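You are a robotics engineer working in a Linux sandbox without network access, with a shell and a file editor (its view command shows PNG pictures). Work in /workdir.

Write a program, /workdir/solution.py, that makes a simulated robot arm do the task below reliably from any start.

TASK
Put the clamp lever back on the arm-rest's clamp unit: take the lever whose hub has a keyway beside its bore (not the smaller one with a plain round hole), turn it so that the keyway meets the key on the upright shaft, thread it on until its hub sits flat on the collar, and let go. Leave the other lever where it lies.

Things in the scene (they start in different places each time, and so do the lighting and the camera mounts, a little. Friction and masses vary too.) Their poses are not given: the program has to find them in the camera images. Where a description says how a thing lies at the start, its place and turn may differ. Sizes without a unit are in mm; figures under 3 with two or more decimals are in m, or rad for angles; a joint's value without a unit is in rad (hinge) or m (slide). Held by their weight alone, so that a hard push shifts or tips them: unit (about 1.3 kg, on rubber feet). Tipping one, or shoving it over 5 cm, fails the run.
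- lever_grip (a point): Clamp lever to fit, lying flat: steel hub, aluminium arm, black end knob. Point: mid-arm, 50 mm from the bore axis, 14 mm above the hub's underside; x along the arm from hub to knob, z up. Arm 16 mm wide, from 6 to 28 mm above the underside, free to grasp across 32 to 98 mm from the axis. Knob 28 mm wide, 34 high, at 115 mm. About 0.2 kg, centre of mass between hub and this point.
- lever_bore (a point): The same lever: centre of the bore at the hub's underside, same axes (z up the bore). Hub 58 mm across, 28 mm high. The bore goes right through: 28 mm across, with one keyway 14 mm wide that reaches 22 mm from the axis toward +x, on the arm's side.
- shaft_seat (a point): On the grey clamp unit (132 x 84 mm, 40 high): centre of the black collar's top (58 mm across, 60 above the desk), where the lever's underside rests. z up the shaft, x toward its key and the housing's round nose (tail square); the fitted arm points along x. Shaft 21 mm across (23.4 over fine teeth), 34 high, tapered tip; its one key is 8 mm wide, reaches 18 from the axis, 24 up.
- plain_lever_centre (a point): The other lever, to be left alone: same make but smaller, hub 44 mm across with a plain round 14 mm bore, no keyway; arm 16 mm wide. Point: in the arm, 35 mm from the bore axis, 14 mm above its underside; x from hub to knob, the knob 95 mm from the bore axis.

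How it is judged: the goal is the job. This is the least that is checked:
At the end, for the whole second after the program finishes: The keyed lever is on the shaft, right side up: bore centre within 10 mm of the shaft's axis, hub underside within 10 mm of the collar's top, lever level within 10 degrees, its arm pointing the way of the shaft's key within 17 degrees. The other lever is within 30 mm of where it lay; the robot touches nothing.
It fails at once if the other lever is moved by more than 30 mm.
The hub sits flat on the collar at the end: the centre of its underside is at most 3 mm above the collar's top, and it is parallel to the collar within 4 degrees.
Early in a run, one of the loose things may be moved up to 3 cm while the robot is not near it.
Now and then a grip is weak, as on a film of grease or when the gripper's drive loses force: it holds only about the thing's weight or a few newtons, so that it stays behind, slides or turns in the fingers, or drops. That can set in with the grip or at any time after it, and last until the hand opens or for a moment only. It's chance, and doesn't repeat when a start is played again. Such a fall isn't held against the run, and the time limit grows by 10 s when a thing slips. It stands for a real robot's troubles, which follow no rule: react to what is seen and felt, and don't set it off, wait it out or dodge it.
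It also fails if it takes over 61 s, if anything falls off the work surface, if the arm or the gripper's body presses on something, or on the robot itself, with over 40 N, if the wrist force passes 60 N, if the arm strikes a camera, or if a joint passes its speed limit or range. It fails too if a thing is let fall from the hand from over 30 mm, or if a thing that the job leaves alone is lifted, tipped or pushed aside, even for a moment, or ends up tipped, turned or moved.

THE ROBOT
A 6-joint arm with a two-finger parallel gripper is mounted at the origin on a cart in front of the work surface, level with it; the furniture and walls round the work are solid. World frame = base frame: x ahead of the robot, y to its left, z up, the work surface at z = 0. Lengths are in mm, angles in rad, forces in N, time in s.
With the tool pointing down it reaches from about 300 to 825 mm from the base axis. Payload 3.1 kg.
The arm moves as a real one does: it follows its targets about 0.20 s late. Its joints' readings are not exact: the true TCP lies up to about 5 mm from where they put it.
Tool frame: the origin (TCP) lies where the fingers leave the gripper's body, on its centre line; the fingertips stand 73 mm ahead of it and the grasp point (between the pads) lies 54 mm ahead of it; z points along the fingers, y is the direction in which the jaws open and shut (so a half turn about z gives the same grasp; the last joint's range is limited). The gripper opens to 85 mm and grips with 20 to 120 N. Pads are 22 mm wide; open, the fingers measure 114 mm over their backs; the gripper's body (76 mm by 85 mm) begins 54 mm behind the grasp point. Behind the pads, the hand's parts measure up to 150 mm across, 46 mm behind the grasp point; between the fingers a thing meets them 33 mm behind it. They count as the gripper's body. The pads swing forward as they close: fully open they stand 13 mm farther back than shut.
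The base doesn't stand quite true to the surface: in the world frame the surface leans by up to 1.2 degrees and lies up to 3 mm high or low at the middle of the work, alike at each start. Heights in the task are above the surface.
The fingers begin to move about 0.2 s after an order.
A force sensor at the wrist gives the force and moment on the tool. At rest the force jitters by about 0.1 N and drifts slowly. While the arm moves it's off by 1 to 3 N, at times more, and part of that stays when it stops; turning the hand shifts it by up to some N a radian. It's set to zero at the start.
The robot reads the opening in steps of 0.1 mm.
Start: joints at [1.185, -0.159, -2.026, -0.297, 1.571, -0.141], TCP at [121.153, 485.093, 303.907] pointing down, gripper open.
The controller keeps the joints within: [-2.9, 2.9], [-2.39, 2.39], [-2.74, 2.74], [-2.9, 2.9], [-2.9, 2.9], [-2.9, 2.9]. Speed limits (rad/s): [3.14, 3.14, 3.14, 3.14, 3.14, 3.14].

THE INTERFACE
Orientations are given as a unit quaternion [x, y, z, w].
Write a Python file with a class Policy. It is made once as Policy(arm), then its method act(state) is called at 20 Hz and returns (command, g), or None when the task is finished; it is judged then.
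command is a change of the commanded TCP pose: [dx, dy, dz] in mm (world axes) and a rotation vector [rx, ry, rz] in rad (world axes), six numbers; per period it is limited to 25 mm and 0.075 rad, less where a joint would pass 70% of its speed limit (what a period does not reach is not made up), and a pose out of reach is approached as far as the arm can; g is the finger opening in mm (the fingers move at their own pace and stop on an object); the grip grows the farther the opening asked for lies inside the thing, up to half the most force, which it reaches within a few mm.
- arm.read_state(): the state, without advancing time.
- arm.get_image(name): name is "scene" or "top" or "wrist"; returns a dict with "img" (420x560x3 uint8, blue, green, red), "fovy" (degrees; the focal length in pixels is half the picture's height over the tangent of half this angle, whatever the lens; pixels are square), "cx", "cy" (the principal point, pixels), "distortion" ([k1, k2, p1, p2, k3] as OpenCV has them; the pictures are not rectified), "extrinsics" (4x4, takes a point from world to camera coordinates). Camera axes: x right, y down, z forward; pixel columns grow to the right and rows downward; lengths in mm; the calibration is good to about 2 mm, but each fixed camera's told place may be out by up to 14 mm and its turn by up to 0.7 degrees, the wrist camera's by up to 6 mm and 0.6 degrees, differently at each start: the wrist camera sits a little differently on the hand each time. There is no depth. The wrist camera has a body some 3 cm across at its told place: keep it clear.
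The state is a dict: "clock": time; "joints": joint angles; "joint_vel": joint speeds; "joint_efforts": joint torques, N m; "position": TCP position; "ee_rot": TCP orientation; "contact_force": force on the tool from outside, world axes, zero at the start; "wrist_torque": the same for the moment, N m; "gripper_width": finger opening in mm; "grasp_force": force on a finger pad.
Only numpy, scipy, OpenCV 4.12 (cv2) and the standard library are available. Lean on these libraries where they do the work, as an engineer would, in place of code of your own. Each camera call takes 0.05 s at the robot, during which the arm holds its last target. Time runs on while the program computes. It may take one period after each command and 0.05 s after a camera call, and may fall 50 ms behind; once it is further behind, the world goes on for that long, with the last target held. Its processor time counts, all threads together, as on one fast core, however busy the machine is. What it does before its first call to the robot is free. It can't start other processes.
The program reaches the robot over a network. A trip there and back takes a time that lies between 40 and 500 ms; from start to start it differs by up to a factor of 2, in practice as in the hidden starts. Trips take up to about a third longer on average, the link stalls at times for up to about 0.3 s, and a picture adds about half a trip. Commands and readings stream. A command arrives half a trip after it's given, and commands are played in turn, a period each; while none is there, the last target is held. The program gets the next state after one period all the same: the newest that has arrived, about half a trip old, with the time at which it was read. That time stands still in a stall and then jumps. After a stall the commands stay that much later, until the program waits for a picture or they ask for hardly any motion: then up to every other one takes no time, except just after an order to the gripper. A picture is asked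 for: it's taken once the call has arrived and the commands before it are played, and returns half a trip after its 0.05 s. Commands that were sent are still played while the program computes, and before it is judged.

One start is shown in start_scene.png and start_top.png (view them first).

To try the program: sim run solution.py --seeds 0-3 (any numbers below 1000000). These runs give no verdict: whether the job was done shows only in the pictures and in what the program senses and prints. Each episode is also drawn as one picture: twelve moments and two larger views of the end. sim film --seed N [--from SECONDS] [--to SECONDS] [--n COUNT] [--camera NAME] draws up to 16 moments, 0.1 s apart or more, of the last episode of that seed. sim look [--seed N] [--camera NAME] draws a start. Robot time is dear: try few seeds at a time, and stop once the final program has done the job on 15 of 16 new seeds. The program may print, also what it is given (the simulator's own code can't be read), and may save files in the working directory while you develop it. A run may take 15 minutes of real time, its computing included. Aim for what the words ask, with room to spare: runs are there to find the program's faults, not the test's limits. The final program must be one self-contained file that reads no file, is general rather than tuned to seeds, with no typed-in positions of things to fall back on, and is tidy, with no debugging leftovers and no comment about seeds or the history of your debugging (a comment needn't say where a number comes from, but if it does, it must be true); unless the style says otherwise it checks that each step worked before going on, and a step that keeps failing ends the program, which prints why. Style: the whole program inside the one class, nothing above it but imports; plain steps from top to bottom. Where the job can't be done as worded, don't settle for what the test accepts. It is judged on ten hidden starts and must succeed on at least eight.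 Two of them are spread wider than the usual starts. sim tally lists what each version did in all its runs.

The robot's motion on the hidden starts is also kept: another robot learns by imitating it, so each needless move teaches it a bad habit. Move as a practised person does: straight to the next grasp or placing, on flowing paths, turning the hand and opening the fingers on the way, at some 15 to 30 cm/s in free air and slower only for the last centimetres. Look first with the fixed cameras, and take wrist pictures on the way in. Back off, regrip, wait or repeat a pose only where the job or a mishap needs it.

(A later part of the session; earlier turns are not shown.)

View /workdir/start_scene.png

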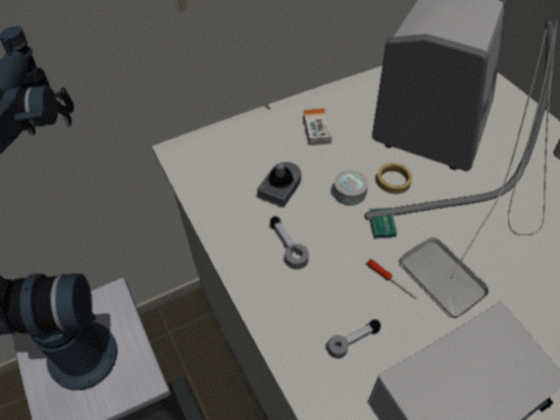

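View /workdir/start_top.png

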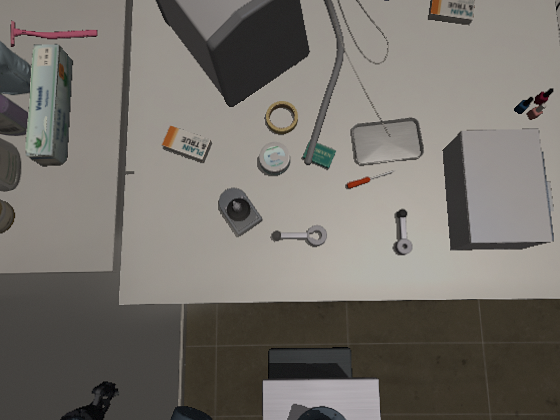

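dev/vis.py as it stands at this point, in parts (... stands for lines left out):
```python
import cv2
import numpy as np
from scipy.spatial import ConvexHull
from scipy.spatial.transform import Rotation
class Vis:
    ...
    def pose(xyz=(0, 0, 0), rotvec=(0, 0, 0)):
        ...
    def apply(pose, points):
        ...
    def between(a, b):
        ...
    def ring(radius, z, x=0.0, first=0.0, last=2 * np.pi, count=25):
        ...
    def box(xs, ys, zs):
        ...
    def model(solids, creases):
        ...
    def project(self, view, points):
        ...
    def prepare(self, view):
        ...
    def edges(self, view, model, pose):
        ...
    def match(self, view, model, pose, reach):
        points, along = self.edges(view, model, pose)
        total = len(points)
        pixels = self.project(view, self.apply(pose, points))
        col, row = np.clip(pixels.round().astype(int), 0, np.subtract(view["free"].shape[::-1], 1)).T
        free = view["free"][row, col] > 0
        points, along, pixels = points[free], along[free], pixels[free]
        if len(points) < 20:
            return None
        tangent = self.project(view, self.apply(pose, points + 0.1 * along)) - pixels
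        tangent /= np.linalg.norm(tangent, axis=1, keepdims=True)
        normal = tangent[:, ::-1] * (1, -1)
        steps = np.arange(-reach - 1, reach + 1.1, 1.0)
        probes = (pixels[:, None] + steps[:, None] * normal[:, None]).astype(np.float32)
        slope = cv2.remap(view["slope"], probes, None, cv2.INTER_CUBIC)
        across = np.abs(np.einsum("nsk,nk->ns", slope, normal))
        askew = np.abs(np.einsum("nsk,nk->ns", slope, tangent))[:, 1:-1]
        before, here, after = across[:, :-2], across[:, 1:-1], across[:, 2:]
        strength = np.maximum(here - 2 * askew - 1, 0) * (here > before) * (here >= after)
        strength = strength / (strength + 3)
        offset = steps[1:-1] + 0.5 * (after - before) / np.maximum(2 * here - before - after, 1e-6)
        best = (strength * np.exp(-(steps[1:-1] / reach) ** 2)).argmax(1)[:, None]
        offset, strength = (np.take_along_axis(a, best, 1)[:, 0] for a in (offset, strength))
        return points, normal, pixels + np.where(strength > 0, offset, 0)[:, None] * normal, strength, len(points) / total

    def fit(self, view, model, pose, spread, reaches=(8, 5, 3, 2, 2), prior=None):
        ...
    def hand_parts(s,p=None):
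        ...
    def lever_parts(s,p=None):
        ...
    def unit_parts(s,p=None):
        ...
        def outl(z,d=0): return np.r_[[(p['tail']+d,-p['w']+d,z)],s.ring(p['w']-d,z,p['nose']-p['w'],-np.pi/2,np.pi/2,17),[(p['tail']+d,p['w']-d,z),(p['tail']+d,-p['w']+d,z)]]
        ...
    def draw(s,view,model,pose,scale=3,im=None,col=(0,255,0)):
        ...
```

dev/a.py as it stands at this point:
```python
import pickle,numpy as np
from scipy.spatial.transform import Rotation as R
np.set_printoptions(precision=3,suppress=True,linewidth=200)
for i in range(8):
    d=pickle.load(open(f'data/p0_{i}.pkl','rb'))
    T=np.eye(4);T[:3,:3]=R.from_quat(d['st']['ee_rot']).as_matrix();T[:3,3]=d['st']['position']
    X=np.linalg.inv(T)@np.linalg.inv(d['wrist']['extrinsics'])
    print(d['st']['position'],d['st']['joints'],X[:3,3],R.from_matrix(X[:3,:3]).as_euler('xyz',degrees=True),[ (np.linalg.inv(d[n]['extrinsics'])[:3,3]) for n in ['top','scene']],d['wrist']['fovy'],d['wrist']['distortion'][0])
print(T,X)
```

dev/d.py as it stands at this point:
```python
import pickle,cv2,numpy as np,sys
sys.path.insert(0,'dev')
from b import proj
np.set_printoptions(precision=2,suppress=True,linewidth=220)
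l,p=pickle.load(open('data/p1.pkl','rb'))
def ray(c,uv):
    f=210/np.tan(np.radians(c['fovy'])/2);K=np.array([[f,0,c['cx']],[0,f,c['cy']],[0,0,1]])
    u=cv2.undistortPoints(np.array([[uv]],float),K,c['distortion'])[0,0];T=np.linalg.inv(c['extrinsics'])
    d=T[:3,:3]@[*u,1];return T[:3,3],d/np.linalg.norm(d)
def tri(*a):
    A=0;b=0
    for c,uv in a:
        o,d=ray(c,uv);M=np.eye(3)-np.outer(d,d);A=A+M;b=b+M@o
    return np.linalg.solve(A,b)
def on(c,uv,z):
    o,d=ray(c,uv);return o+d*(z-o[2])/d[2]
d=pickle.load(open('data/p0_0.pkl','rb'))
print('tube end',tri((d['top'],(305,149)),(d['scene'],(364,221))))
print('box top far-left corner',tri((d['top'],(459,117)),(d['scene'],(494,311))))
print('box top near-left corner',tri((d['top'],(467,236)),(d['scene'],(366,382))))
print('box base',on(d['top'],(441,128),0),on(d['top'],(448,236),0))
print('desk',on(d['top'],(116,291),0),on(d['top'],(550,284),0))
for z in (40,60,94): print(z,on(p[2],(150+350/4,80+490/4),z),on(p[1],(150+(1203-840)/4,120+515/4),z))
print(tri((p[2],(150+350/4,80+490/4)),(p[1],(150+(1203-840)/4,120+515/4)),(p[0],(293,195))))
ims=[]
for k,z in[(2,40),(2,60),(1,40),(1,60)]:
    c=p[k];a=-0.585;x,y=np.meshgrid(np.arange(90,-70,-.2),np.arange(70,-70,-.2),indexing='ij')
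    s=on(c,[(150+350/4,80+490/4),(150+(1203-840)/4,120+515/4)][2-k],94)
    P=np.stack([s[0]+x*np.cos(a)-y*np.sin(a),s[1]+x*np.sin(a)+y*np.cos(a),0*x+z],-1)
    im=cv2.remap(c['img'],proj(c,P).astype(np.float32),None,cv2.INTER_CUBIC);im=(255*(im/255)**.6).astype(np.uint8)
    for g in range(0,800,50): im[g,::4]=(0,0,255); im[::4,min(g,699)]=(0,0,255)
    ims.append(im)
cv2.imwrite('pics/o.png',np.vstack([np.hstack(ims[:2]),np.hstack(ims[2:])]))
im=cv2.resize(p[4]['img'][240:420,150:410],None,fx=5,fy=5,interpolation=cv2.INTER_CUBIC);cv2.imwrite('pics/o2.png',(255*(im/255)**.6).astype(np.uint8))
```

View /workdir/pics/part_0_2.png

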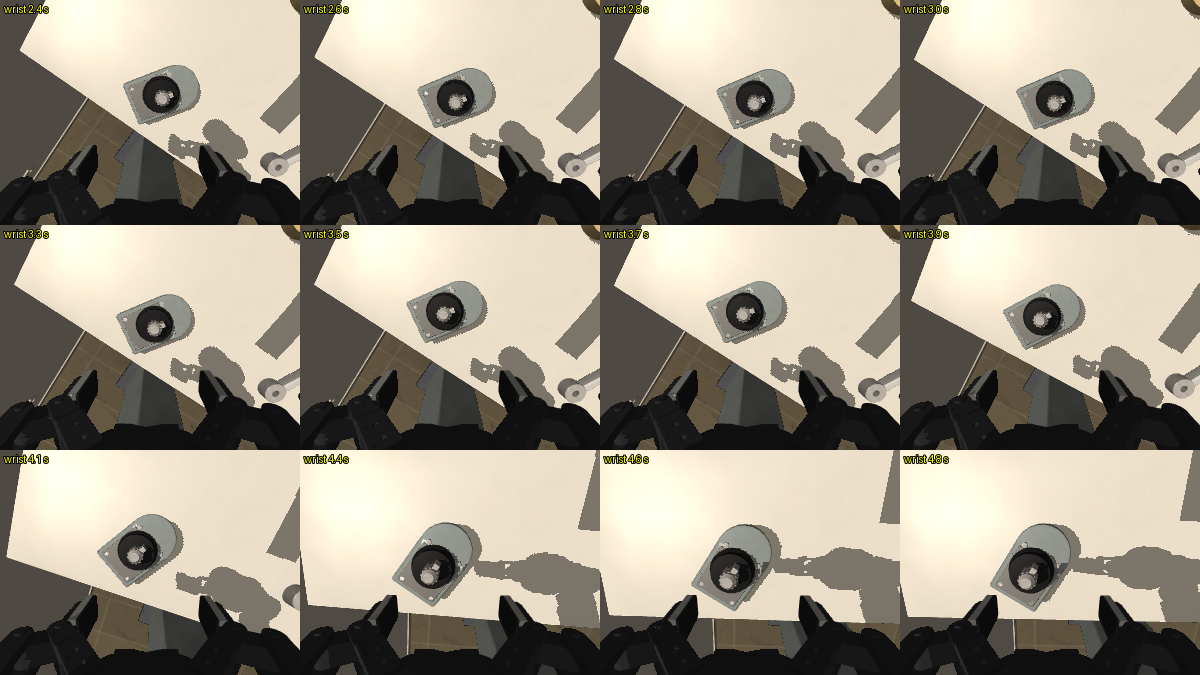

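```bash
cd /workdir; cat > solution.py <<'E'
import cv2
import numpy as np
from scipy.interpolate import BSpline, interp1d
from scipy.ndimage import convolve1d
from scipy.spatial import ConvexHull
from scipy.spatial.transform import Rotation


class Policy:
    """Fits the keyed clamp lever onto the clamp unit's shaft.

    Poses are 4x4 matrices in mm. The lever's origin is lever_bore, the unit's shaft_seat.
    The lever is held with its knob under the wrist camera, so that one picture shows both
    how it sits in the fingers and where the shaft is. Steps are generators of commands.
    """

    PERIOD = 0.05
    START = (121.153, 485.093, 303.907)   # the controller's first target, pointing down
    SPEED, TURN_SPEED = 280.0, 1.35       # mm/s and rad/s in free air
    LAST_JOINT = 2.88                     # how far the hand may be turned either way
    OPEN, SHUT = 44.0, 0.0                # finger openings
    GRIP = (45.0, 0.0, 78.0)              # the TCP in the lever's frame: fingertips 5 mm up
    CELL = 3.0                            # mm per cell of the plan views that are searched
    TRIES = 4

    class Failure(Exception):
        """The job cannot go on."""

    def __init__(self, arm):
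        self.arm = arm
        self.lever, self.unit, self.pads = self.lever_model(), self.unit_model(), self.pads_model()
        self.steps = self.job()

    def act(self, state):
        self.state = state
        try:
            return next(self.steps, None)
        except self.Failure as why:
            print(f"Stopped: {why}")
            return None

    # ------------------------------------------------------------------ the job

    def job(self):
        pass

    # ------------------------------------------------------------------ seeing

    def look(self, camera):
        """Takes a picture and prepares it for searching and fitting."""
        view = dict(self.arm.get_image(camera))
        grey = cv2.GaussianBlur(view["img"].astype(np.float32).mean(2), (0, 0), 0.8)
        view["grey"] = grey
        view["slope"] = np.dstack([cv2.Scharr(grey, -1, 1, 0), cv2.Scharr(grey, -1, 0, 1)]) / 32
        view["focal"] = grey.shape[0] / 2 / np.tan(np.radians(view["fovy"]) / 2)
        view["free"] = np.pad(np.ones(np.subtract(grey.shape, 8), np.uint8), 4)
        return view

    def project(self, view, points):
        ahead = self.apply(view["extrinsics"], points)
        ray = ahead[..., :2] / np.maximum(ahead[..., 2:], 1.0)
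        lens = 1 + view["distortion"][0] * (ray * ray).sum(-1, keepdims=True)
        return ray * lens * view["focal"] + (view["cx"], view["cy"])

    def search(self, view, model, centre, half_size, headings, spread):
        """Finds a thing lying level within half_size of centre. Returns its pose and the fit."""
        margin = len(model["plans"][0]) // 2
        xs, ys = (c + self.CELL * np.arange(-n, n + 1)
                  for c, n in zip(centre, margin + np.divide(half_size, self.CELL).astype(int)))
        plane = np.stack(np.broadcast_arrays(xs[None], ys[:, None], centre[2] + model["middle"][2]), -1)
        pixels = self.project(view, plane).astype(np.float32)
        free = cv2.remap(view["free"], pixels, None, cv2.INTER_NEAREST)
        plan = self.features(cv2.remap(view["grey"], pixels, None, cv2.INTER_LINEAR), free)
        peaks = []
        for degrees in headings:
            template = model["plans"][round(degrees / 5) % 72]
            _, score, _, (col, row) = cv2.minMaxLoc(cv2.matchTemplate(plan, template, cv2.TM_CCORR))
            middle = self.pose(plane[row + margin, col + margin], (0, 0, np.radians(round(degrees / 5) * 5)))
            peaks.append((score, middle @ self.pose(-model["middle"])))
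        peaks.sort(key=lambda peak: -peak[0])
        self.peaks = peaks
        return self.best_fit(view, model, [pose for _, pose in peaks[:2]], spread)

    @staticmethod
    def features(grey, free):
        """Edge directions and darkness of a plan view, whatever the lighting."""
        shade = np.log(grey + 8)
        slope = cv2.Scharr(shade, -1, 1, 0) / 32 + 1j * cv2.Scharr(shade, -1, 0, 1) / 32
        direction = slope ** 2 / (np.abs(slope) ** 2 + 0.05 ** 2)
        dark = np.clip(np.percentile(shade, 75) - shade, 0, 1)
        layers = np.dstack([direction.real, direction.imag, dark]) * free[..., None]
        return cv2.GaussianBlur(layers.astype(np.float32), (0, 0), 0.7)

    def best_fit(self, view, model, guesses, spread):
        return max((self.fit(view, model, guess, spread) for guess in guesses), key=lambda fit: fit[1])

    def fit(self, view, model, guess, spread):
        """Pulls the model's edges onto the picture's, held to the guess by its spread in each axis.

        Returns the pose and the share of the edges in view that were found.
        """
        pose, stiffness = guess, np.diag(np.power(spread, -2.0))
        for reach in (8, 5, 3, 2, 2):
            points, along = self.edges(view, model, pose)
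            if len(points) < 30:
                return guess, 0.0
            normal, targets, strength = self.nearest_edges(view, pose, points, along, reach)
            for _ in range(3):
                world = self.apply(pose, points)
                pixels = self.project(view, world)
                miss = ((targets - pixels) * normal).sum(1)
                shift = ((self.project(view, world + pose[:3, :3].T[:, None]) - pixels) * normal).sum(2).T
                jacobian = np.c_[shift, np.cross(points, shift)]
                weighted = jacobian.T * (0.5 * strength / (1 + (4 * miss / reach) ** 2))
                step = np.linalg.solve(weighted @ jacobian + stiffness,
                                       weighted @ miss - stiffness @ self.between(guess, pose))
                pose = pose @ self.pose(step[:3], step[3:])
        return pose, np.mean((strength > 0.2) & (np.abs(miss) < 1.0))

    def edges(self, view, model, pose):
        """Points 2 mm apart on the model's visible outlines and creases, and their directions."""
        lines = [model["creases"]]
        for solid in model["solids"]:
            pixels = self.project(view, self.apply(pose, solid)).astype(np.float32)
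            rim = solid[cv2.convexHull(pixels, returnPoints=False)[:, 0]]
            lines.append(np.stack([rim, np.roll(rim, -1, 0)], 1))
        lines = np.concatenate(lines)
        along = lines[:, 1] - lines[:, 0]
        ends = np.cumsum(np.linalg.norm(along, axis=1))
        share, index = np.modf(np.interp(np.arange(1.0, ends[-1], 2.0), np.r_[0, ends], range(len(lines) + 1)))
        along = along[index.astype(int)]
        points = lines[index.astype(int), 0] + along * share[:, None]

        pixels = self.project(view, self.apply(pose, points)).astype(np.float32)
        shown = cv2.remap(view["free"], pixels[None], None, cv2.INTER_NEAREST)[0] > 0
        eye = np.linalg.inv(view["extrinsics"] @ pose)[:3, 3]
        for faces in model["faces"]:
            # A point is hidden if its ray to the eye enters a solid before it has left it.
            rate = (eye - points) @ faces[:, :3].T + 1e-9
            crossing = -(points @ faces[:, :3].T + faces[:, 3] + 0.3) / rate
            shown &= np.where(rate < 0, crossing, 0).max(1) > np.where(rate > 0, crossing, 1).min(1)
        return points[shown], along[shown]

    def nearest_edges(self, view, pose, points, along, reach):
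        """Looks across each model edge, up to reach pixels, for a picture edge running the same way."""
        pixels = self.project(view, self.apply(pose, points))
        tangent = self.project(view, self.apply(pose, points + 0.01 * along)) - pixels
        tangent /= np.linalg.norm(tangent, axis=1, keepdims=True) + 1e-12
        normal = tangent[:, ::-1] * (1, -1)
        steps = np.arange(-reach - 1, reach + 2)
        probes = (pixels[:, None] + steps[:, None] * normal[:, None]).astype(np.float32)
        slope = cv2.remap(view["slope"], probes, None, cv2.INTER_CUBIC)
        across, askew = (np.abs(np.einsum("nsk,nk->ns", slope, axis)) for axis in (normal, tangent))
        before, here, after = across[:, :-2], across[:, 1:-1], across[:, 2:]
        contrast = np.maximum(here - 2 * askew[:, 1:-1] - 1, 0) * (here > before) * (here >= after)
        strength = contrast / (contrast + 3)
        offset = steps[1:-1] + 0.5 * (after - before) / np.maximum(2 * here - before - after, 1e-6)
        best = np.arange(len(points)), (strength * np.exp(-(steps[1:-1] / reach) ** 2)).argmax(1)
        return normal, pixels + (offset * (contrast > 0))[best][:, None] * normal, strength[best]

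    # ------------------------------------------------------------------ shapes

    def lever_model(self):
        hub = np.r_[self.ring(29, 0), self.ring(29, 28)]
        arm = np.r_[self.box((28, 104), (-8.2, 8.2), (8, 25)), self.box((28, 104), (-6, 6), (6, 28))]
        knob = np.concatenate([self.ring(radius, z, x=115, count=17)
                               for radius, z in ((13, 0), (14.1, 20.5), (12.9, 28), (8.5, 34))])
        bore = np.r_[[(22, 7, 28)], self.ring(14.3, 28, start=np.pi / 6), [(22, -7, 28), (22, 7, 28)]]
        model = self.model([hub, arm, knob], [self.ring(29, 28), bore])
        return self.with_plans(model, (50, 0, 28), [(hub, 110), (bore, 170), (arm, 130), (knob, 30)])

    def unit_model(self):
        def outline(z):
            nose = self.ring(42, z, x=31, start=-np.pi / 2, stop=np.pi / 2, count=17)
            return np.r_[[(-58.6, -42, z)], nose, [(-58.6, 42, z), (-58.6, -42, z)]]

        housing = np.r_[outline(-22), outline(-55)]
        boss = np.r_[self.ring(34.4, -20), self.ring(32.3, -10)]
        collar = np.r_[self.ring(29, -6), self.ring(29, 0)]
        shaft = np.r_[self.ring(11.6, 0), self.ring(11.6, 26.5), self.ring(6.5, 34)]
        key = self.box((10, 18), (-4, 4), (0, 24))
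        key_top = [(11, 4, 24), (18, 4, 24), (18, -4, 24), (11, -4, 24)]
        model = self.model([housing, boss, collar, shaft, key],
                           [outline(-22), self.ring(29, 0), self.ring(6.5, 34), key_top])
        return self.with_plans(model, (7, 0, -22), [(housing, 100), (boss, 30)])

    def pads_model(self):
        """The edges of the fully open pads that face the wrist camera, in the tool frame."""
        lines = np.array([[(8, 42.7, 58), (-8, 42.7, 58)], [(-11, 42.7, 55), (-11, 42.7, 40)],
                          [(11, 44.3, 56), (11, 44.3, 26)], [(11, 49.3, 46), (11, 49.3, 26)],
                          [(10.2, 9, -1.5), (10.2, 17, -1.5)]])
        return self.model([], [*lines, *(lines * (1, -1, 1))])

    @staticmethod
    def model(solids, creases):
        """A shape made of convex solids, and of polylines along the creases within their outlines."""
        return {"solids": solids,
                "faces": [np.unique(ConvexHull(solid).equations.round(5), axis=0) for solid in solids],
                "creases": np.concatenate([np.stack([line[:-1], line[1:]], 1) for line in creases])}

    def with_plans(self, model, middle, shaded_parts):
        """Adds search templates: the shape seen from above about its middle, every 5 degrees."""
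        model["middle"], model["plans"] = np.array(middle, float), []
        cells, fine = 61, 5
        for heading in np.radians(np.arange(0, 360, 5)):
            drawing = np.full((cells * fine, cells * fine), 170, np.float32)
            for part, shade in shaded_parts:
                flat = self.apply(self.pose(turn=(0, 0, heading)), part - middle)[:, :2]
                corners = np.round(flat * fine / self.CELL + cells * fine // 2).astype(np.int32)
                cv2.fillConvexPoly(drawing, cv2.convexHull(corners), shade)
            drawing = cv2.resize(drawing, (cells, cells), interpolation=cv2.INTER_AREA)
            template = self.features(drawing, np.ones_like(drawing))
            template[..., 2] -= cv2.GaussianBlur(template[..., 2], (0, 0), 5)
            model["plans"].append(template / (template ** 2).sum())
        return model

    @staticmethod
    def ring(radius, z, x=0.0, start=0.0, stop=None, count=33):
        angles = np.linspace(start, 2 * np.pi - start if stop is None else stop, count)
        return np.c_[x + radius * np.cos(angles), radius * np.sin(angles), np.full(count, z)]

    @staticmethod
    def box(xs, ys, zs):
        return np.array([(x, y, z) for x in xs for y in ys for z in zs], float)

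    # ------------------------------------------------------------------ poses

    @staticmethod
    def pose(place=(0, 0, 0), turn=(0, 0, 0)):
        pose = np.eye(4)
        pose[:3, :3] = cv2.Rodrigues(np.array(turn, float))[0]
        pose[:3, 3] = place
        return pose

    @staticmethod
    def apply(pose, points):
        return np.asarray(points) @ pose[:3, :3].T + pose[:3, 3]

    @staticmethod
    def between(first, second):
        """The shift and the rotation vector from one pose to another, in the first's axes."""
        step = np.linalg.inv(first) @ second
        return np.r_[step[:3, 3], Rotation.from_matrix(step[:3, :3]).as_rotvec()]

    @staticmethod
    def heading(pose):
        return np.arctan2(pose[1, 0], pose[0, 0])
E
cat > dev/util.py <<'E'
import cv2,numpy as np
def draw(s,view,model,pose,scale=2,im=None,col=(0,255,0)):
    if im is None: im=cv2.resize((255*(view['img']/255)**.7).astype(np.uint8),None,fx=scale,fy=scale,interpolation=cv2.INTER_CUBIC)
    pts,al=s.edges(view,model,pose)
    if len(pts)==0: return im
    n,tg,st=s.nearest_edges(view,pose,pts,al,2)
    for q,t,w in zip(s.project(view,s.apply(pose,pts)),tg,st):
        ok=w>.2 and np.linalg.norm(q-t)<1
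        cv2.circle(im,tuple(((q+.5)*scale-.5).round().astype(int)),1 if scale>1 else 0,col if ok else (0,0,255),-1)
    return im
def grid(ims,n):
    ims=list(ims)
    while len(ims)%n: ims.append(ims[0]*0)
    return np.vstack([np.hstack(ims[i:i+n]) for i in range(0,len(ims),n)])
E
cat > dev/fixed.py <<'E'
import pickle,sys,time;sys.path[:0]=['dev','.']
from solution import *;from util import *
cv2.setNumThreads(1)
np.set_printoptions(precision=2,suppress=True,linewidth=200)
class A:
    def get_image(s,n): return s.d[n]
a=A();P=Policy(a);ims=[]
for i in range(24):
    a.d=pickle.load(open(f'data/p0_{i}.pkl','rb'));out=[]
    for cam in ['top','scene']:
        v=P.look(cam);im=None
        for m,z in[(P.lever,0),(P.unit,60)]:
            t=time.time();T,q=P.search(v,m,(560,40,z),(240,480),range(0,360,5),[20,20,3,.01,.01,.2]);t=time.time()-t
            far=[s for s,p in P.peaks if np.linalg.norm(p[:2,3]-T[:2,3])>30 or abs(P.between(p,T)[5])>.6]
            out.append(f"{T[0,3]:4.0f} {T[1,3]:4.0f} {np.degrees(P.heading(T)):4.0f} q{q:.2f} s{P.peaks[0][0]:.2f}/{far[0]:.2f} t{t:.2f}")
            im=draw(P,v,m,T,1,im)
        ims.append(im[120:400,120:480])
    print(i+1,' | '.join(out))
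cv2.imwrite('pics/o.png',grid(ims,6))
E
OMP_NUM_THREADS=1 python3 dev/fixed.py
```

```text
1  515 -241  166 q0.72 s0.92/0.51 t0.58 |  625  344   35 q0.71 s1.14/0.97 t0.59 |  532 -259  166 q0.80 s0.93/0.55 t0.58 |  640  326   37 q0.67 s0.95/0.84 t0.62
2  524 -192   89 q0.79 s0.87/0.52 t0.60 |  471  304  -33 q0.75 s1.10/0.87 t0.61 |  506 -180   87 q0.70 s0.71/0.55 t0.59 |  454  312  -32 q0.67 s0.91/0.78 t0.60
3  640 -330  163 q0.84 s0.87/0.60 t0.57 |  603  130    7 q0.86 s1.14/0.93 t0.58 |  638 -313  164 q0.74 s0.94/0.71 t0.58 |  598  138    7 q0.68 s0.97/0.90 t0.61
4  479 -159  -14 q0.54 s0.83/0.59 t0.59 |  496  346  -18 q0.76 s1.16/0.93 t0.61 |  479 -181   -5 q0.37 s0.90/0.63 t0.59 |  492  342  -16 q0.74 s0.95/0.83 t0.60
5  436 -248   58 q0.77 s0.80/0.56 t0.59 |  552  223  -35 q0.73 s1.11/0.93 t0.59 |  441 -252   58 q0.70 s0.68/0.52 t0.58 |  551  222  -33 q0.75 s0.94/0.76 t0.58
6  601  -97   34 q0.50 s0.80/0.58 t0.55 |  437  122  -10 q0.69 s0.98/0.82 t0.58 |  614  -86   38 q0.69 s0.65/0.55 t0.56 |  440  136   -9 q0.65 s0.95/0.78 t0.56
7  620 -115  113 q0.45 s0.83/0.54 t0.54 |  672  249   22 q0.87 s1.07/0.95 t0.54 |  599 -119  114 q0.40 s1.03/0.57 t0.54 |  654  260   24 q0.73 s0.99/0.86 t0.57
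8  424  -44  -76 q0.62 s0.75/0.47 t0.56 |  648  144  -29 q0.68 s1.10/0.91 t0.57 |  431  -41  -76 q0.74 s0.82/0.48 t0.56 |  660  153  -28 q0.71 s0.85/0.69 t0.58
9  604   85 -119 q0.63 s0.77/0.54 t0.56 |  480  221   23 q0.74 s1.12/0.90 t0.57 |  622   80 -122 q0.68 s0.60/0.47 t0.55 |  492  215   24 q0.65 s0.89/0.81 t0.57
10  442 -334   43 q0.46 s0.90/0.56 t0.56 |  528  368  -22 q0.79 s1.14/0.92 t0.56 |  430 -330   45 q0.79 s0.80/0.56 t0.54 |  521  367  -22 q0.70 s0.91/0.79 t0.56
11  509  120 -110 q0.66 s0.73/0.62 t0.54 |  465  317  -39 q0.71 s1.13/0.88 t0.55 |  509  110 -111 q0.64 s0.71/0.56 t0.54 |  468  307  -37 q0.58 s0.86/0.79 t0.55
12  649 -167 -107 q0.45 s0.83/0.47 t0.54 |  595  384  -20 q0.71 s1.05/0.88 t0.56 |  641 -178 -111 q0.74 s0.77/0.53 t0.54 |  579  371  -19 q0.67 s0.89/0.83 t0.57
13  598  -68   -6 q0.71 s0.88/0.52 t0.56 |  645  231   29 q0.82 s1.17/1.00 t0.58 |  588  -78   -7 q0.39 s0.83/0.49 t0.56 |  645  234   30 q0.73 s0.83/0.73 t0.58
14  520 -198  145 q0.67 s0.69/0.53 t0.58 |  605  374  -27 q0.74 s1.13/0.93 t0.61 |  515 -227  137 q0.39 s1.00/0.51 t0.58 |  605  352  -25 q0.70 s0.87/0.79 t0.58
15  502   86  -54 q0.71 s0.65/0.47 t0.57 |  640  258  -37 q0.71 s1.04/0.86 t0.58 |  499   62  -46 q0.29 s1.01/0.50 t0.57 |  642  248  -37 q0.75 s0.97/0.78 t0.57
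16  517 -192 -111 q0.48 s0.86/0.54 t0.54 |  496  266  -13 q0.74 s1.12/0.96 t0.56 |  537 -178 -116 q0.63 s0.79/0.57 t0.56 |  507  281  -12 q0.62 s0.94/0.84 t0.58
17  551  -81  155 q0.67 s0.78/0.49 t0.56 |  617  164  -10 q0.71 s1.04/0.89 t0.58 |  561  -94  148 q0.49 s1.07/0.68 t0.56 |  633  165   -9 q0.64 s0.92/0.87 t0.57
18  554 -156   41 q0.84 s0.90/0.56 t0.55 |  586  138  -34 q0.68 s1.17/0.97 t0.55 |  559 -168   41 q0.67 s0.78/0.64 t0.54 |  594  126  -34 q0.72 s0.97/0.74 t0.56
19  669 -109 -154 q0.63 s0.92/0.54 t0.54 |  587  277  -36 q0.69 s1.13/0.89 t0.57 |  642 -124 -154 q0.72 s0.85/0.54 t0.55 |  562  265  -34 q0.75 s0.96/0.75 t0.57
20  521 -204   87 q0.73 s0.69/0.49 t0.56 |  527  195    2 q0.58 s1.00/0.85 t0.58 |  529 -195   86 q0.62 s0.65/0.51 t0.57 |  540  203    3 q0.61 s0.76/0.74 t0.57
21  616  -41  -41 q0.72 s0.81/0.57 t0.56 |  602  232  -34 q0.72 s1.05/0.91 t0.59 |  600  -55  -32 q0.44 s1.11/0.66 t0.58 |  593  231  -33 q0.77 s1.02/0.81 t0.59
22  533  -75 -147 q0.64 s0.77/0.55 t0.57 |  514  221   10 q0.74 s1.07/0.89 t0.57 |  526  -75 -150 q0.61 s0.73/0.48 t0.55 |  501  221   13 q0.60 s0.87/0.83 t0.57
23  619 -183 -179 q0.67 s0.79/0.52 t0.56 |  581  238  -32 q0.67 s1.13/0.92 t0.58 |  618 -171 -180 q0.68 s0.85/0.56 t0.56 |  578  253  -31 q0.70 s0.86/0.69 t0.58
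24  409 -141  -41 q0.54 s0.64/0.51 t0.56 |  550  195    0 q0.75 s1.01/0.87 t0.58 |  407 -172  -33 q0.39 s0.99/0.50 t0.56 |  551  178    2 q0.62 s0.88/0.86 t0.58
```

```bash
cd /workdir; python3 - <<'E'
s=open('solution.py').read()
s=s.replace("CELL = 3.0 ","CELL = 4.0 ").replace("cells, fine = 61, 5","cells, fine = 45, 5").replace("(0, 0), 5)","(0, 0), 4)").replace("(0, 0), 0.7)","(0, 0), 0.6)")
s=s.replace("""        for reach in (8, 5, 3, 2, 2):
""","""        scale = view["focal"] / self.apply(view["extrinsics"], guess[:3, 3])[2]
        for reach in np.maximum(2, np.round(scale * np.array([5, 3, 1.5, 0]))):
""")
s=s.replace("""    def job(self):
        pass
""",'''    def job(self):
        self.target = self.pose(self.START) @ self.pose(turn=(0, 0, self.heading(self.tool()))) @ self.DOWN
        self.opening = 85.0
        x, y, _ = self.state["position"]
        self.shoulder = np.hypot(x, y) * np.sin(np.arctan2(y, x) - self.state["joints"][0])
        self.calibrate_wrist_camera()
        view = self.look("top")
        lever, q1 = self.search(view, self.lever, (560, 40, 0), (240, 480), range(0, 360, 10), self.FAR)
        unit, q2 = self.search(view, self.unit, (560, 40, 60), (240, 480), range(0, 360, 10), self.FAR)
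        self.note("top", view, (self.lever, lever, q1), (self.unit, unit, q2))

        hover = lever @ self.pose((20, 0, 155)) @ self.DOWN
        middle = (self.target[:3, 3] + hover[:3, 3]) / 2
        middle[:2] *= np.hypot(*hover[:2, 3]) / np.hypot(*middle[:2])
        middle[2] = 280
        self.opening = self.OPEN
        yield from self.move([self.placed(hover, middle), hover])
        view = self.look_down()
        lever, q = self.search_near(view, self.lever, lever)
        self.note("hover", view, (self.lever, lever, q))
        grip = lever @ self.pose(self.GRIP) @ self.DOWN
        yield from self.move([self.raised(grip, 55), self.raised(grip, 30), grip], slow=(10, 60))
        self.opening = self.SHUT
        for _ in range(50):
            yield from self.hold()
            if self.state["grasp_force"] > 20 and self.state["gripper_width"] < 18:
                break
        held = np.linalg.inv(self.tool()) @ lever
        print("held0", self.between(self.DOWN, held), self.state["gripper_width"], self.state["grasp_force"])
        held = np.linalg.inv(self.pose(self.GRIP) @ self.DOWN)

        side = np.sign(self.between(unit, lever)[1])
        unit[2, 3] = lever[2, 3] + 60
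        lookout = unit @ self.pose((-60, 65 * side, 55)) @ np.linalg.inv(held)
        lifted = self.raised(self.target, 130)
        yield from self.move([self.raised(self.target, 60), lifted, lookout])
        view = self.look_down()
        pose, q1 = self.fit(view, self.lever, view["tool"] @ held, self.HELD)
        held = np.linalg.inv(view["tool"]) @ pose
        print("held1", self.between(self.DOWN, held))
        self.note("held", view, (self.lever, pose, q1))
        self.cover(view, [self.apply(pose, solid) for solid in self.lever["solids"]])
        unit, q2 = self.search_near(view, self.unit, unit)
        self.note("unit", view, (self.unit, unit, q2))
        seat = unit @ np.linalg.inv(held)
        over = [unit @ self.pose((0, 0, z)) @ np.linalg.inv(held) for z in (62, 48, 0)]
        force = self.state["contact_force"]
        done = yield from self.move(over, slow=(45, 40), stop=lambda: np.linalg.norm(self.state["contact_force"] - force) > 10)
        for _ in range(4):
            yield from self.hold()
        view = self.look_down()
        pose, q1 = self.fit(view, self.lever, view["tool"] @ held, self.HELD)
        print("done", done, "seated", self.between(unit, pose), self.state["contact_force"] - force)
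        self.note("seated", view, (self.lever, pose, q1))
        self.opening = self.OPEN
        while self.state["gripper_width"] < 25:
            yield from self.hold()
        yield from self.move([self.raised(self.target, 40), self.target @ self.pose((-35, 0, -80))])
        view = self.look_down()
        pose, q1 = self.fit(view, self.lever, unit, self.NEAR)
        self.note("end", view, (self.lever, pose, q1))
        self.cover(view, [self.apply(pose, solid) for solid in self.lever["solids"]])
        unit2, q2 = self.fit(view, self.unit, unit, self.NEAR)
        self.note("end", view, (self.unit, unit2, q2))
        print("end", self.between(unit2, pose), "unit shift", self.between(unit, unit2))

    def note(self, *a):
        pass

    FAR = (20, 20, 1, 0.003, 0.003, 0.2)
    NEAR = (20, 20, 10, 0.015, 0.015, 0.2)
    HELD = (3, 1.5, 1.5, 0.01, 0.01, 0.02)
    DOWN = np.diag([1.0, -1.0, -1.0, 1.0])

    # ------------------------------------------------------------------ moving

    def move(self, poses, slow=(0, SPEED), stop=lambda: False):
        """Flows past the poses to the last one, the final slow[0] mm at slow[1] mm/s.

        Returns False if stop() ended the move early.
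        """
        points = [self.to_path(self.target, self.state["joints"][5])]
        for pose in poses:
            points.append(self.to_path(pose, points[-1][3]))
        degree = min(2, len(poses))
        knots = np.r_[[0] * degree, np.linspace(0, 1, len(points) - degree + 1), [1] * degree]
        path = BSpline(knots, points, degree)(np.linspace(0, 1, 400))
        path[:, 3] = self.base_angle(path[:, 0], path[:, 1]) - path[:, 3]
        steps = np.diff(path, axis=0)
        lengths = np.linalg.norm(steps[:, :3], axis=1)
        to_go = lengths[::-1].cumsum()[::-1]
        speeds = np.minimum(self.SPEED, slow[1] + 5 * np.maximum(to_go - slow[0], 0))
        spans = np.maximum(lengths / speeds, np.linalg.norm(steps[:, 3:], axis=1) / self.TURN_SPEED)
        times = np.r_[0, np.cumsum(spans + 1e-6)]
        window = np.hanning(9) / 4
        ticks = np.arange(-2 * self.PERIOD, times[-1] + 4 * self.PERIOD, self.PERIOD)
        path = convolve1d(interp1d(times, path, axis=0)(ticks.clip(0, times[-1])), window, axis=0, mode="nearest")
        for point in path:
            if stop():
                return False
            tilt, yaw = self.pose(point[:3], (*point[4:], 0)), self.pose(turn=(0, 0, point[3]))
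            yield self.command(tilt @ yaw @ self.DOWN)
        return True

    def to_path(self, pose, last_joint):
        """A tool pose as (x, y, z, last joint, tilt about x, tilt about y), within the joint's range."""
        wanted = self.base_angle(*pose[:2, 3]) - self.heading(pose) + 2 * np.pi * np.array([-1, 0, 1])
        possible = wanted.clip(-self.LAST_JOINT, self.LAST_JOINT)
        best = np.argmin(np.abs(possible - last_joint) + 25 * np.abs(possible - wanted))
        tilt = Rotation.align_vectors(-pose[:3, 2], (0, 0, 1))[0].as_rotvec()
        return np.r_[pose[:3, 3], possible[best], tilt[:2]]

    def base_angle(self, x, y):
        return np.arctan2(y, x) - np.arcsin(self.shoulder / np.hypot(x, y))

    def command(self, pose):
        turn = Rotation.from_matrix(pose[:3, :3] @ self.target[:3, :3].T).as_rotvec()
        shift, self.target = pose[:3, 3] - self.target[:3, 3], pose
        return np.r_[shift, turn], self.opening

    def hold(self):
        yield self.command(self.target)

    def tool(self):
        return self.pose(self.state["position"], Rotation.from_quat(self.state["ee_rot"]).as_rotvec())

    def raised(self, pose, height):
        return self.pose((0, 0, height)) @ pose

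    def placed(self, pose, place):
        return self.pose(place - pose[:3, 3]) @ pose
''')
s=s.replace('''    def project(self, view, points):''','''    def calibrate_wrist_camera(self):
        """Finds where the wrist camera really sits, from its picture of the open fingers."""
        view, tool = self.look("wrist"), self.tool()
        guesses = [tool @ self.pose((x, y, 0)) for x in (-3, 3) for y in (-3, 3)]
        pads, quality = self.best_fit(view, self.pads, guesses, (4, 4, 4, 0.003, 0.003, 0.003))
        self.note("pads", view, (self.pads, pads, quality))
        self.told_mount = view["extrinsics"] @ tool
        self.true_mount = view["extrinsics"] @ (pads if quality > 0.7 else tool)

    def look_down(self):
        """A wrist picture with the tool's pose at that moment, and the hand masked out."""
        view = self.look("wrist")
        self.state = self.arm.read_state()
        view["tool"] = np.linalg.inv(view["extrinsics"]) @ self.told_mount
        view["extrinsics"] = self.true_mount @ np.linalg.inv(view["tool"])
        gap = self.state["gripper_width"] / 2
        finger = np.r_[self.box((-12, 12), (gap, gap + 9), (10, 74)), self.box((-8, 8), (gap, gap + 15), (10, 56))]
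        links = np.r_[self.box((-19, 19), (gap, gap + 17), (-10, 28)), self.box((-19, 19), (gap, 75), (-10, 0))]
        parts = [finger, links, finger * (1, -1, 1), links * (1, -1, 1), self.box((-30, 12), (-40, 40), (-10, 5))]
        self.cover(view, [self.apply(view["tool"], part) for part in parts])
        return view

    def cover(self, view, solids):
        """Marks what the solids hide as not to be used."""
        for solid in solids:
            rim = cv2.convexHull(self.project(view, solid).round().astype(np.int32))
            cv2.fillConvexPoly(view["free"], rim, 0)
            cv2.polylines(view["free"], [rim], True, 0, 5)

    def project(self, view, points):''')
s=s.replace('''    @staticmethod
    def features(''','''    def search_near(self, view, model, expected):
        headings = np.degrees(self.heading(expected)) + np.arange(-15, 16, 5)
        return self.search(view, model, expected[:3, 3], (65, 65), headings, self.NEAR)

    @staticmethod
    def features(''')
open('solution.py','w').write(s)
E
sed -i 's/range(0,360,5)/range(0,360,10)/; s/\[20,20,3,.01,.01,.2\]/P.FAR/' dev/fixed.py; OMP_NUM_THREADS=1 python3 dev/fixed.py
cat > dev/wrap.py <<'E'

import pickle, os, time
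np.set_printoptions(precision=3, suppress=True, linewidth=200)
Base = Policy
class Policy(Base):
    def __init__(s, arm):
        s.log=[]; s.notes=[]; s.id=None; super().__init__(arm)
    def note(s, name, view, *fits):
        v={k:(x.copy() if k=='free' else x) for k,x in view.items() if k not in('grey','slope')}
        f=[('lever' if m is s.lever else 'unit' if m is s.unit else 'pads',p.copy(),q) for m,p,q in fits]
        s.notes.append((name,s.state['clock'],v,f))
        print(f"{s.state['clock']:.2f}",name,*[f"{m} {p[:3,3].round(1)} {Rotation.from_matrix(p[:3,:3]).as_euler('xyz',degrees=True).round(1)} q{q:.2f}" for m,p,q in f])
    def act(s, st):
        c=super().act(st)
        s.log.append((st,s.target.copy(),s.opening))
        if c is None:
            key=f"{s.notes[0][2]['img'].mean():.3f}"
            pickle.dump((s.log,s.notes),open(f'/workdir/data/r_{time.time():.2f}.pkl','wb'))
        return c
E
cat > dev/show.py <<'E'
import pickle,sys,glob;sys.path[:0]=['dev','.']
from solution import *;from util import *
class A:
    def get_image(s,n): return s.v
a=A();P=Policy(a)
def load(v):
    a.v=v;w=P.look('x');w['free']=v['free'].copy();return w
if __name__=='__main__':
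  fs=sorted(glob.glob('data/r_*.pkl'));ims=[];sc=int(sys.argv[3]) if len(sys.argv)>3 else 1
  for k in sys.argv[1].split(','):
    log,notes=pickle.load(open(fs[int(k)],'rb'))
    for name,t,v,f in notes:
        if len(sys.argv)>2 and sys.argv[2]!='all' and name not in sys.argv[2].split(','): continue
        v=load(v);im=None
        for m,p,q in f: im=draw(P,v,getattr(P,m),p,sc,im)
        if im is None: im=cv2.resize(v['img'],None,fx=sc,fy=sc)
        fr=cv2.resize(v['free'],None,fx=sc,fy=sc)==0;im[fr,0]=im[fr,0]//2+90
        cv2.putText(im,f'{k} {name} {t:.1f} '+' '.join(f'{q:.2f}' for _,_,q in f),(8,22),0,.7,(0,255,255),2);ims.append(im)
  cv2.imwrite('pics/o.png',grid(ims,4 if sc==1 else 2))
E
cat > dev/run.sh <<'E'
cd /workdir; cat solution.py dev/wrap.py $2 > dev/logged.py; sim run dev/logged.py --seeds $1
E
bash dev/run.sh 2; python3 dev/show.py -1
```

View /workdir/pics/o.png

```text
1  515 -242  166 q0.72 s0.90/0.49 t0.18 |  625  344   35 q0.70 s1.04/0.91 t0.19 |  532 -259  166 q0.80 s0.87/0.56 t0.18 |  638  324   37 q0.64 s0.91/0.79 t0.19
2  524 -192   89 q0.79 s0.82/0.54 t0.18 |  471  303  -33 q0.75 s1.02/0.81 t0.19 |  506 -180   87 q0.67 s0.70/0.53 t0.18 |  453  309  -32 q0.67 s0.88/0.75 t0.19
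3  640 -330  163 q0.84 s0.81/0.58 t0.19 |  603  130    7 q0.85 s1.06/0.87 t0.20 |  638 -313  164 q0.73 s0.88/0.70 t0.18 |  596  135    8 q0.64 s0.90/0.86 t0.19
4  479 -160  -14 q0.54 s0.71/0.50 t0.18 |  496  346  -18 q0.75 s1.04/0.86 t0.19 |  479 -181  -13 q0.36 s0.87/0.59 t0.18 |  491  338  -16 q0.70 s0.89/0.77 t0.19
5  436 -248   58 q0.77 s0.70/0.53 t0.18 |  552  223  -35 q0.72 s1.01/0.87 t0.19 |  442 -252   58 q0.69 s0.64/0.51 t0.19 |  551  221  -33 q0.74 s0.91/0.73 t0.20
6  601  -96   34 q0.49 s0.69/0.47 t0.18 |  437  122  -10 q0.65 s0.93/0.79 t0.20 |  614  -85   38 q0.69 s0.64/0.55 t0.19 |  440  136   -9 q0.63 s0.90/0.76 t0.19
7  631 -114  117 q0.68 s0.74/0.52 t0.18 |  672  249   22 q0.87 s1.00/0.88 t0.19 |  599 -119  113 q0.39 s0.91/0.54 t0.18 |  652  257   23 q0.71 s0.91/0.82 t0.19
8  420  -49  -74 q0.71 s0.66/0.45 t0.18 |  648  144  -29 q0.69 s1.04/0.86 t0.20 |  431  -41  -76 q0.74 s0.74/0.49 t0.18 |  659  153  -28 q0.70 s0.82/0.68 t0.19
9  604   85 -119 q0.62 s0.73/0.51 t0.18 |  480  221   22 q0.71 s1.01/0.86 t0.19 |  622   80 -122 q0.68 s0.59/0.50 t0.18 |  491  213   24 q0.64 s0.83/0.78 t0.19
10  445 -338   46 q0.76 s0.85/0.49 t0.18 |  528  368  -22 q0.78 s1.04/0.85 t0.20 |  431 -330   45 q0.78 s0.66/0.56 t0.18 |  520  366  -22 q0.69 s0.88/0.75 t0.19
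11  509  120 -110 q0.66 s0.71/0.59 t0.18 |  465  317  -39 q0.71 s1.04/0.83 t0.19 |  509  110 -111 q0.63 s0.68/0.57 t0.19 |  467  303  -37 q0.54 s0.83/0.78 t0.20
12  645 -164 -112 q0.35 s0.81/0.44 t0.19 |  594  384  -20 q0.69 s1.00/0.82 t0.20 |  641 -178 -111 q0.74 s0.75/0.51 t0.19 |  578  369  -19 q0.66 s0.85/0.79 t0.20
13  598  -68   -4 q0.67 s0.85/0.50 t0.19 |  645  231   29 q0.81 s1.06/0.93 t0.19 |  588  -78   -7 q0.39 s0.77/0.48 t0.18 |  644  232   30 q0.72 s0.80/0.70 t0.20
14  516 -204  142 q0.62 s0.64/0.54 t0.19 |  605  374  -27 q0.73 s1.02/0.87 t0.19 |  523 -217  145 q0.76 s0.91/0.50 t0.18 |  603  349  -24 q0.68 s0.83/0.78 t0.19
15  501   86  -54 q0.68 s0.58/0.46 t0.18 |  639  258  -37 q0.69 s0.97/0.82 t0.19 |  499   61  -57 q0.33 s0.85/0.50 t0.18 |  640  245  -36 q0.72 s0.90/0.74 t0.20
16  517 -191 -111 q0.47 s0.82/0.52 t0.18 |  495  266  -13 q0.73 s1.04/0.87 t0.19 |  537 -178 -116 q0.63 s0.72/0.52 t0.18 |  506  279  -13 q0.60 s0.90/0.83 t0.19
17  551  -80  156 q0.69 s0.67/0.46 t0.18 |  617  164  -10 q0.70 s0.95/0.82 t0.20 |  560  -94  155 q0.40 s0.95/0.60 t0.18 |  632  164   -9 q0.61 s0.89/0.84 t0.19
18  554 -155   41 q0.84 s0.90/0.53 t0.18 |  586  138  -34 q0.68 s1.06/0.91 t0.20 |  559 -168   41 q0.68 s0.75/0.64 t0.19 |  593  125  -34 q0.72 s0.93/0.73 t0.19
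19  670 -112 -156 q0.79 s0.89/0.53 t0.19 |  587  277  -36 q0.68 s1.03/0.84 t0.20 |  642 -124 -154 q0.71 s0.73/0.58 t0.19 |  560  261  -34 q0.70 s0.90/0.72 t0.19
20  521 -204   86 q0.75 s0.64/0.47 t0.19 |  527  195    2 q0.57 s0.98/0.82 t0.20 |  529 -195   86 q0.61 s0.59/0.50 t0.19 |  539  200    3 q0.61 s0.73/0.69 t0.20
21  616  -41  -41 q0.71 s0.78/0.54 t0.19 |  602  231  -34 q0.73 s0.98/0.83 t0.21 |  609  -41  -51 q0.51 s1.04/0.57 t0.19 |  593  231  -33 q0.76 s0.98/0.79 t0.20
22  538  -78 -150 q0.63 s0.71/0.51 t0.19 |  514  221   10 q0.73 s1.01/0.84 t0.20 |  526  -74 -149 q0.64 s0.68/0.48 t0.19 |  500  218   13 q0.55 s0.80/0.79 t0.20
23  619 -183 -179 q0.67 s0.77/0.54 t0.19 |  581  238  -32 q0.65 s1.05/0.87 t0.20 |  610 -183 -179 q0.30 s0.83/0.52 t0.18 |  578  251  -31 q0.69 s0.83/0.66 t0.19
24  408 -142  -41 q0.49 s0.60/0.54 t0.19 |  550  195    1 q0.77 s0.99/0.86 t0.19 |  407 -172  -33 q0.39 s0.93/0.50 t0.18 |  550  175    2 q0.57 s0.86/0.83 t0.19
seed 2: ran (15.72 s, 0.42 s of it while the program computed)
  peaks (forces smoothed over 0.04 s; joint_speed as a share of its limit): {'wrist_N': 27.33, 'joint_speed': 0.6}
  printed:
    0.00 pads pads [119.3 478.1 296.7] [-179.8    0.8   76. ] q0.97
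    0.00 top lever [ 524.4 -192.    -0.1] [ 0.  -0.  89.1] q0.79 unit [470.7 303.3  60. ] [ -0.1   0.  -32.7] q0.75
    5.15 hover lever [ 509.6 -193.5   -1.6] [-0.2  0.3 87.7] q0.79
    held0 [-44.768   0.444 -78.858   0.002  -0.001   0.004] 14.819999999999999 60.55701971054077
    held1 [-44.944   0.039 -77.89   -0.     -0.001  -0.004]
    9.60 held lever [378.4 267.  109.3] [ -0.5   0.6 -28. ] q0.85
    9.60 unit unit [467.  327.3  47.5] [ -1.8   0.4 -33.2] q0.73
    done True seated [ 1.051  1.476  3.968  0.007 -0.007  0.004] [-11.449  -7.975  23.448]
    12.40 seated lever [468.8 328.   51.4] [ -1.4  -0.1 -33. ] q0.69
    14.25 end lever [467.6 327.4  52.6] [ -1.9  -0.1 -32.1] q0.66
    14.25 end unit [466.8 325.   50.5] [ -1.5   0.5 -33. ] q0.88
    end [-0.659  2.344  2.089 -0.006 -0.012  0.016] unit shift [ 1.049 -2.085  2.96   0.005  0.003  0.004]
seed 2 drawn, picture: /workdir/pics/film_26_2.png
1 run
```

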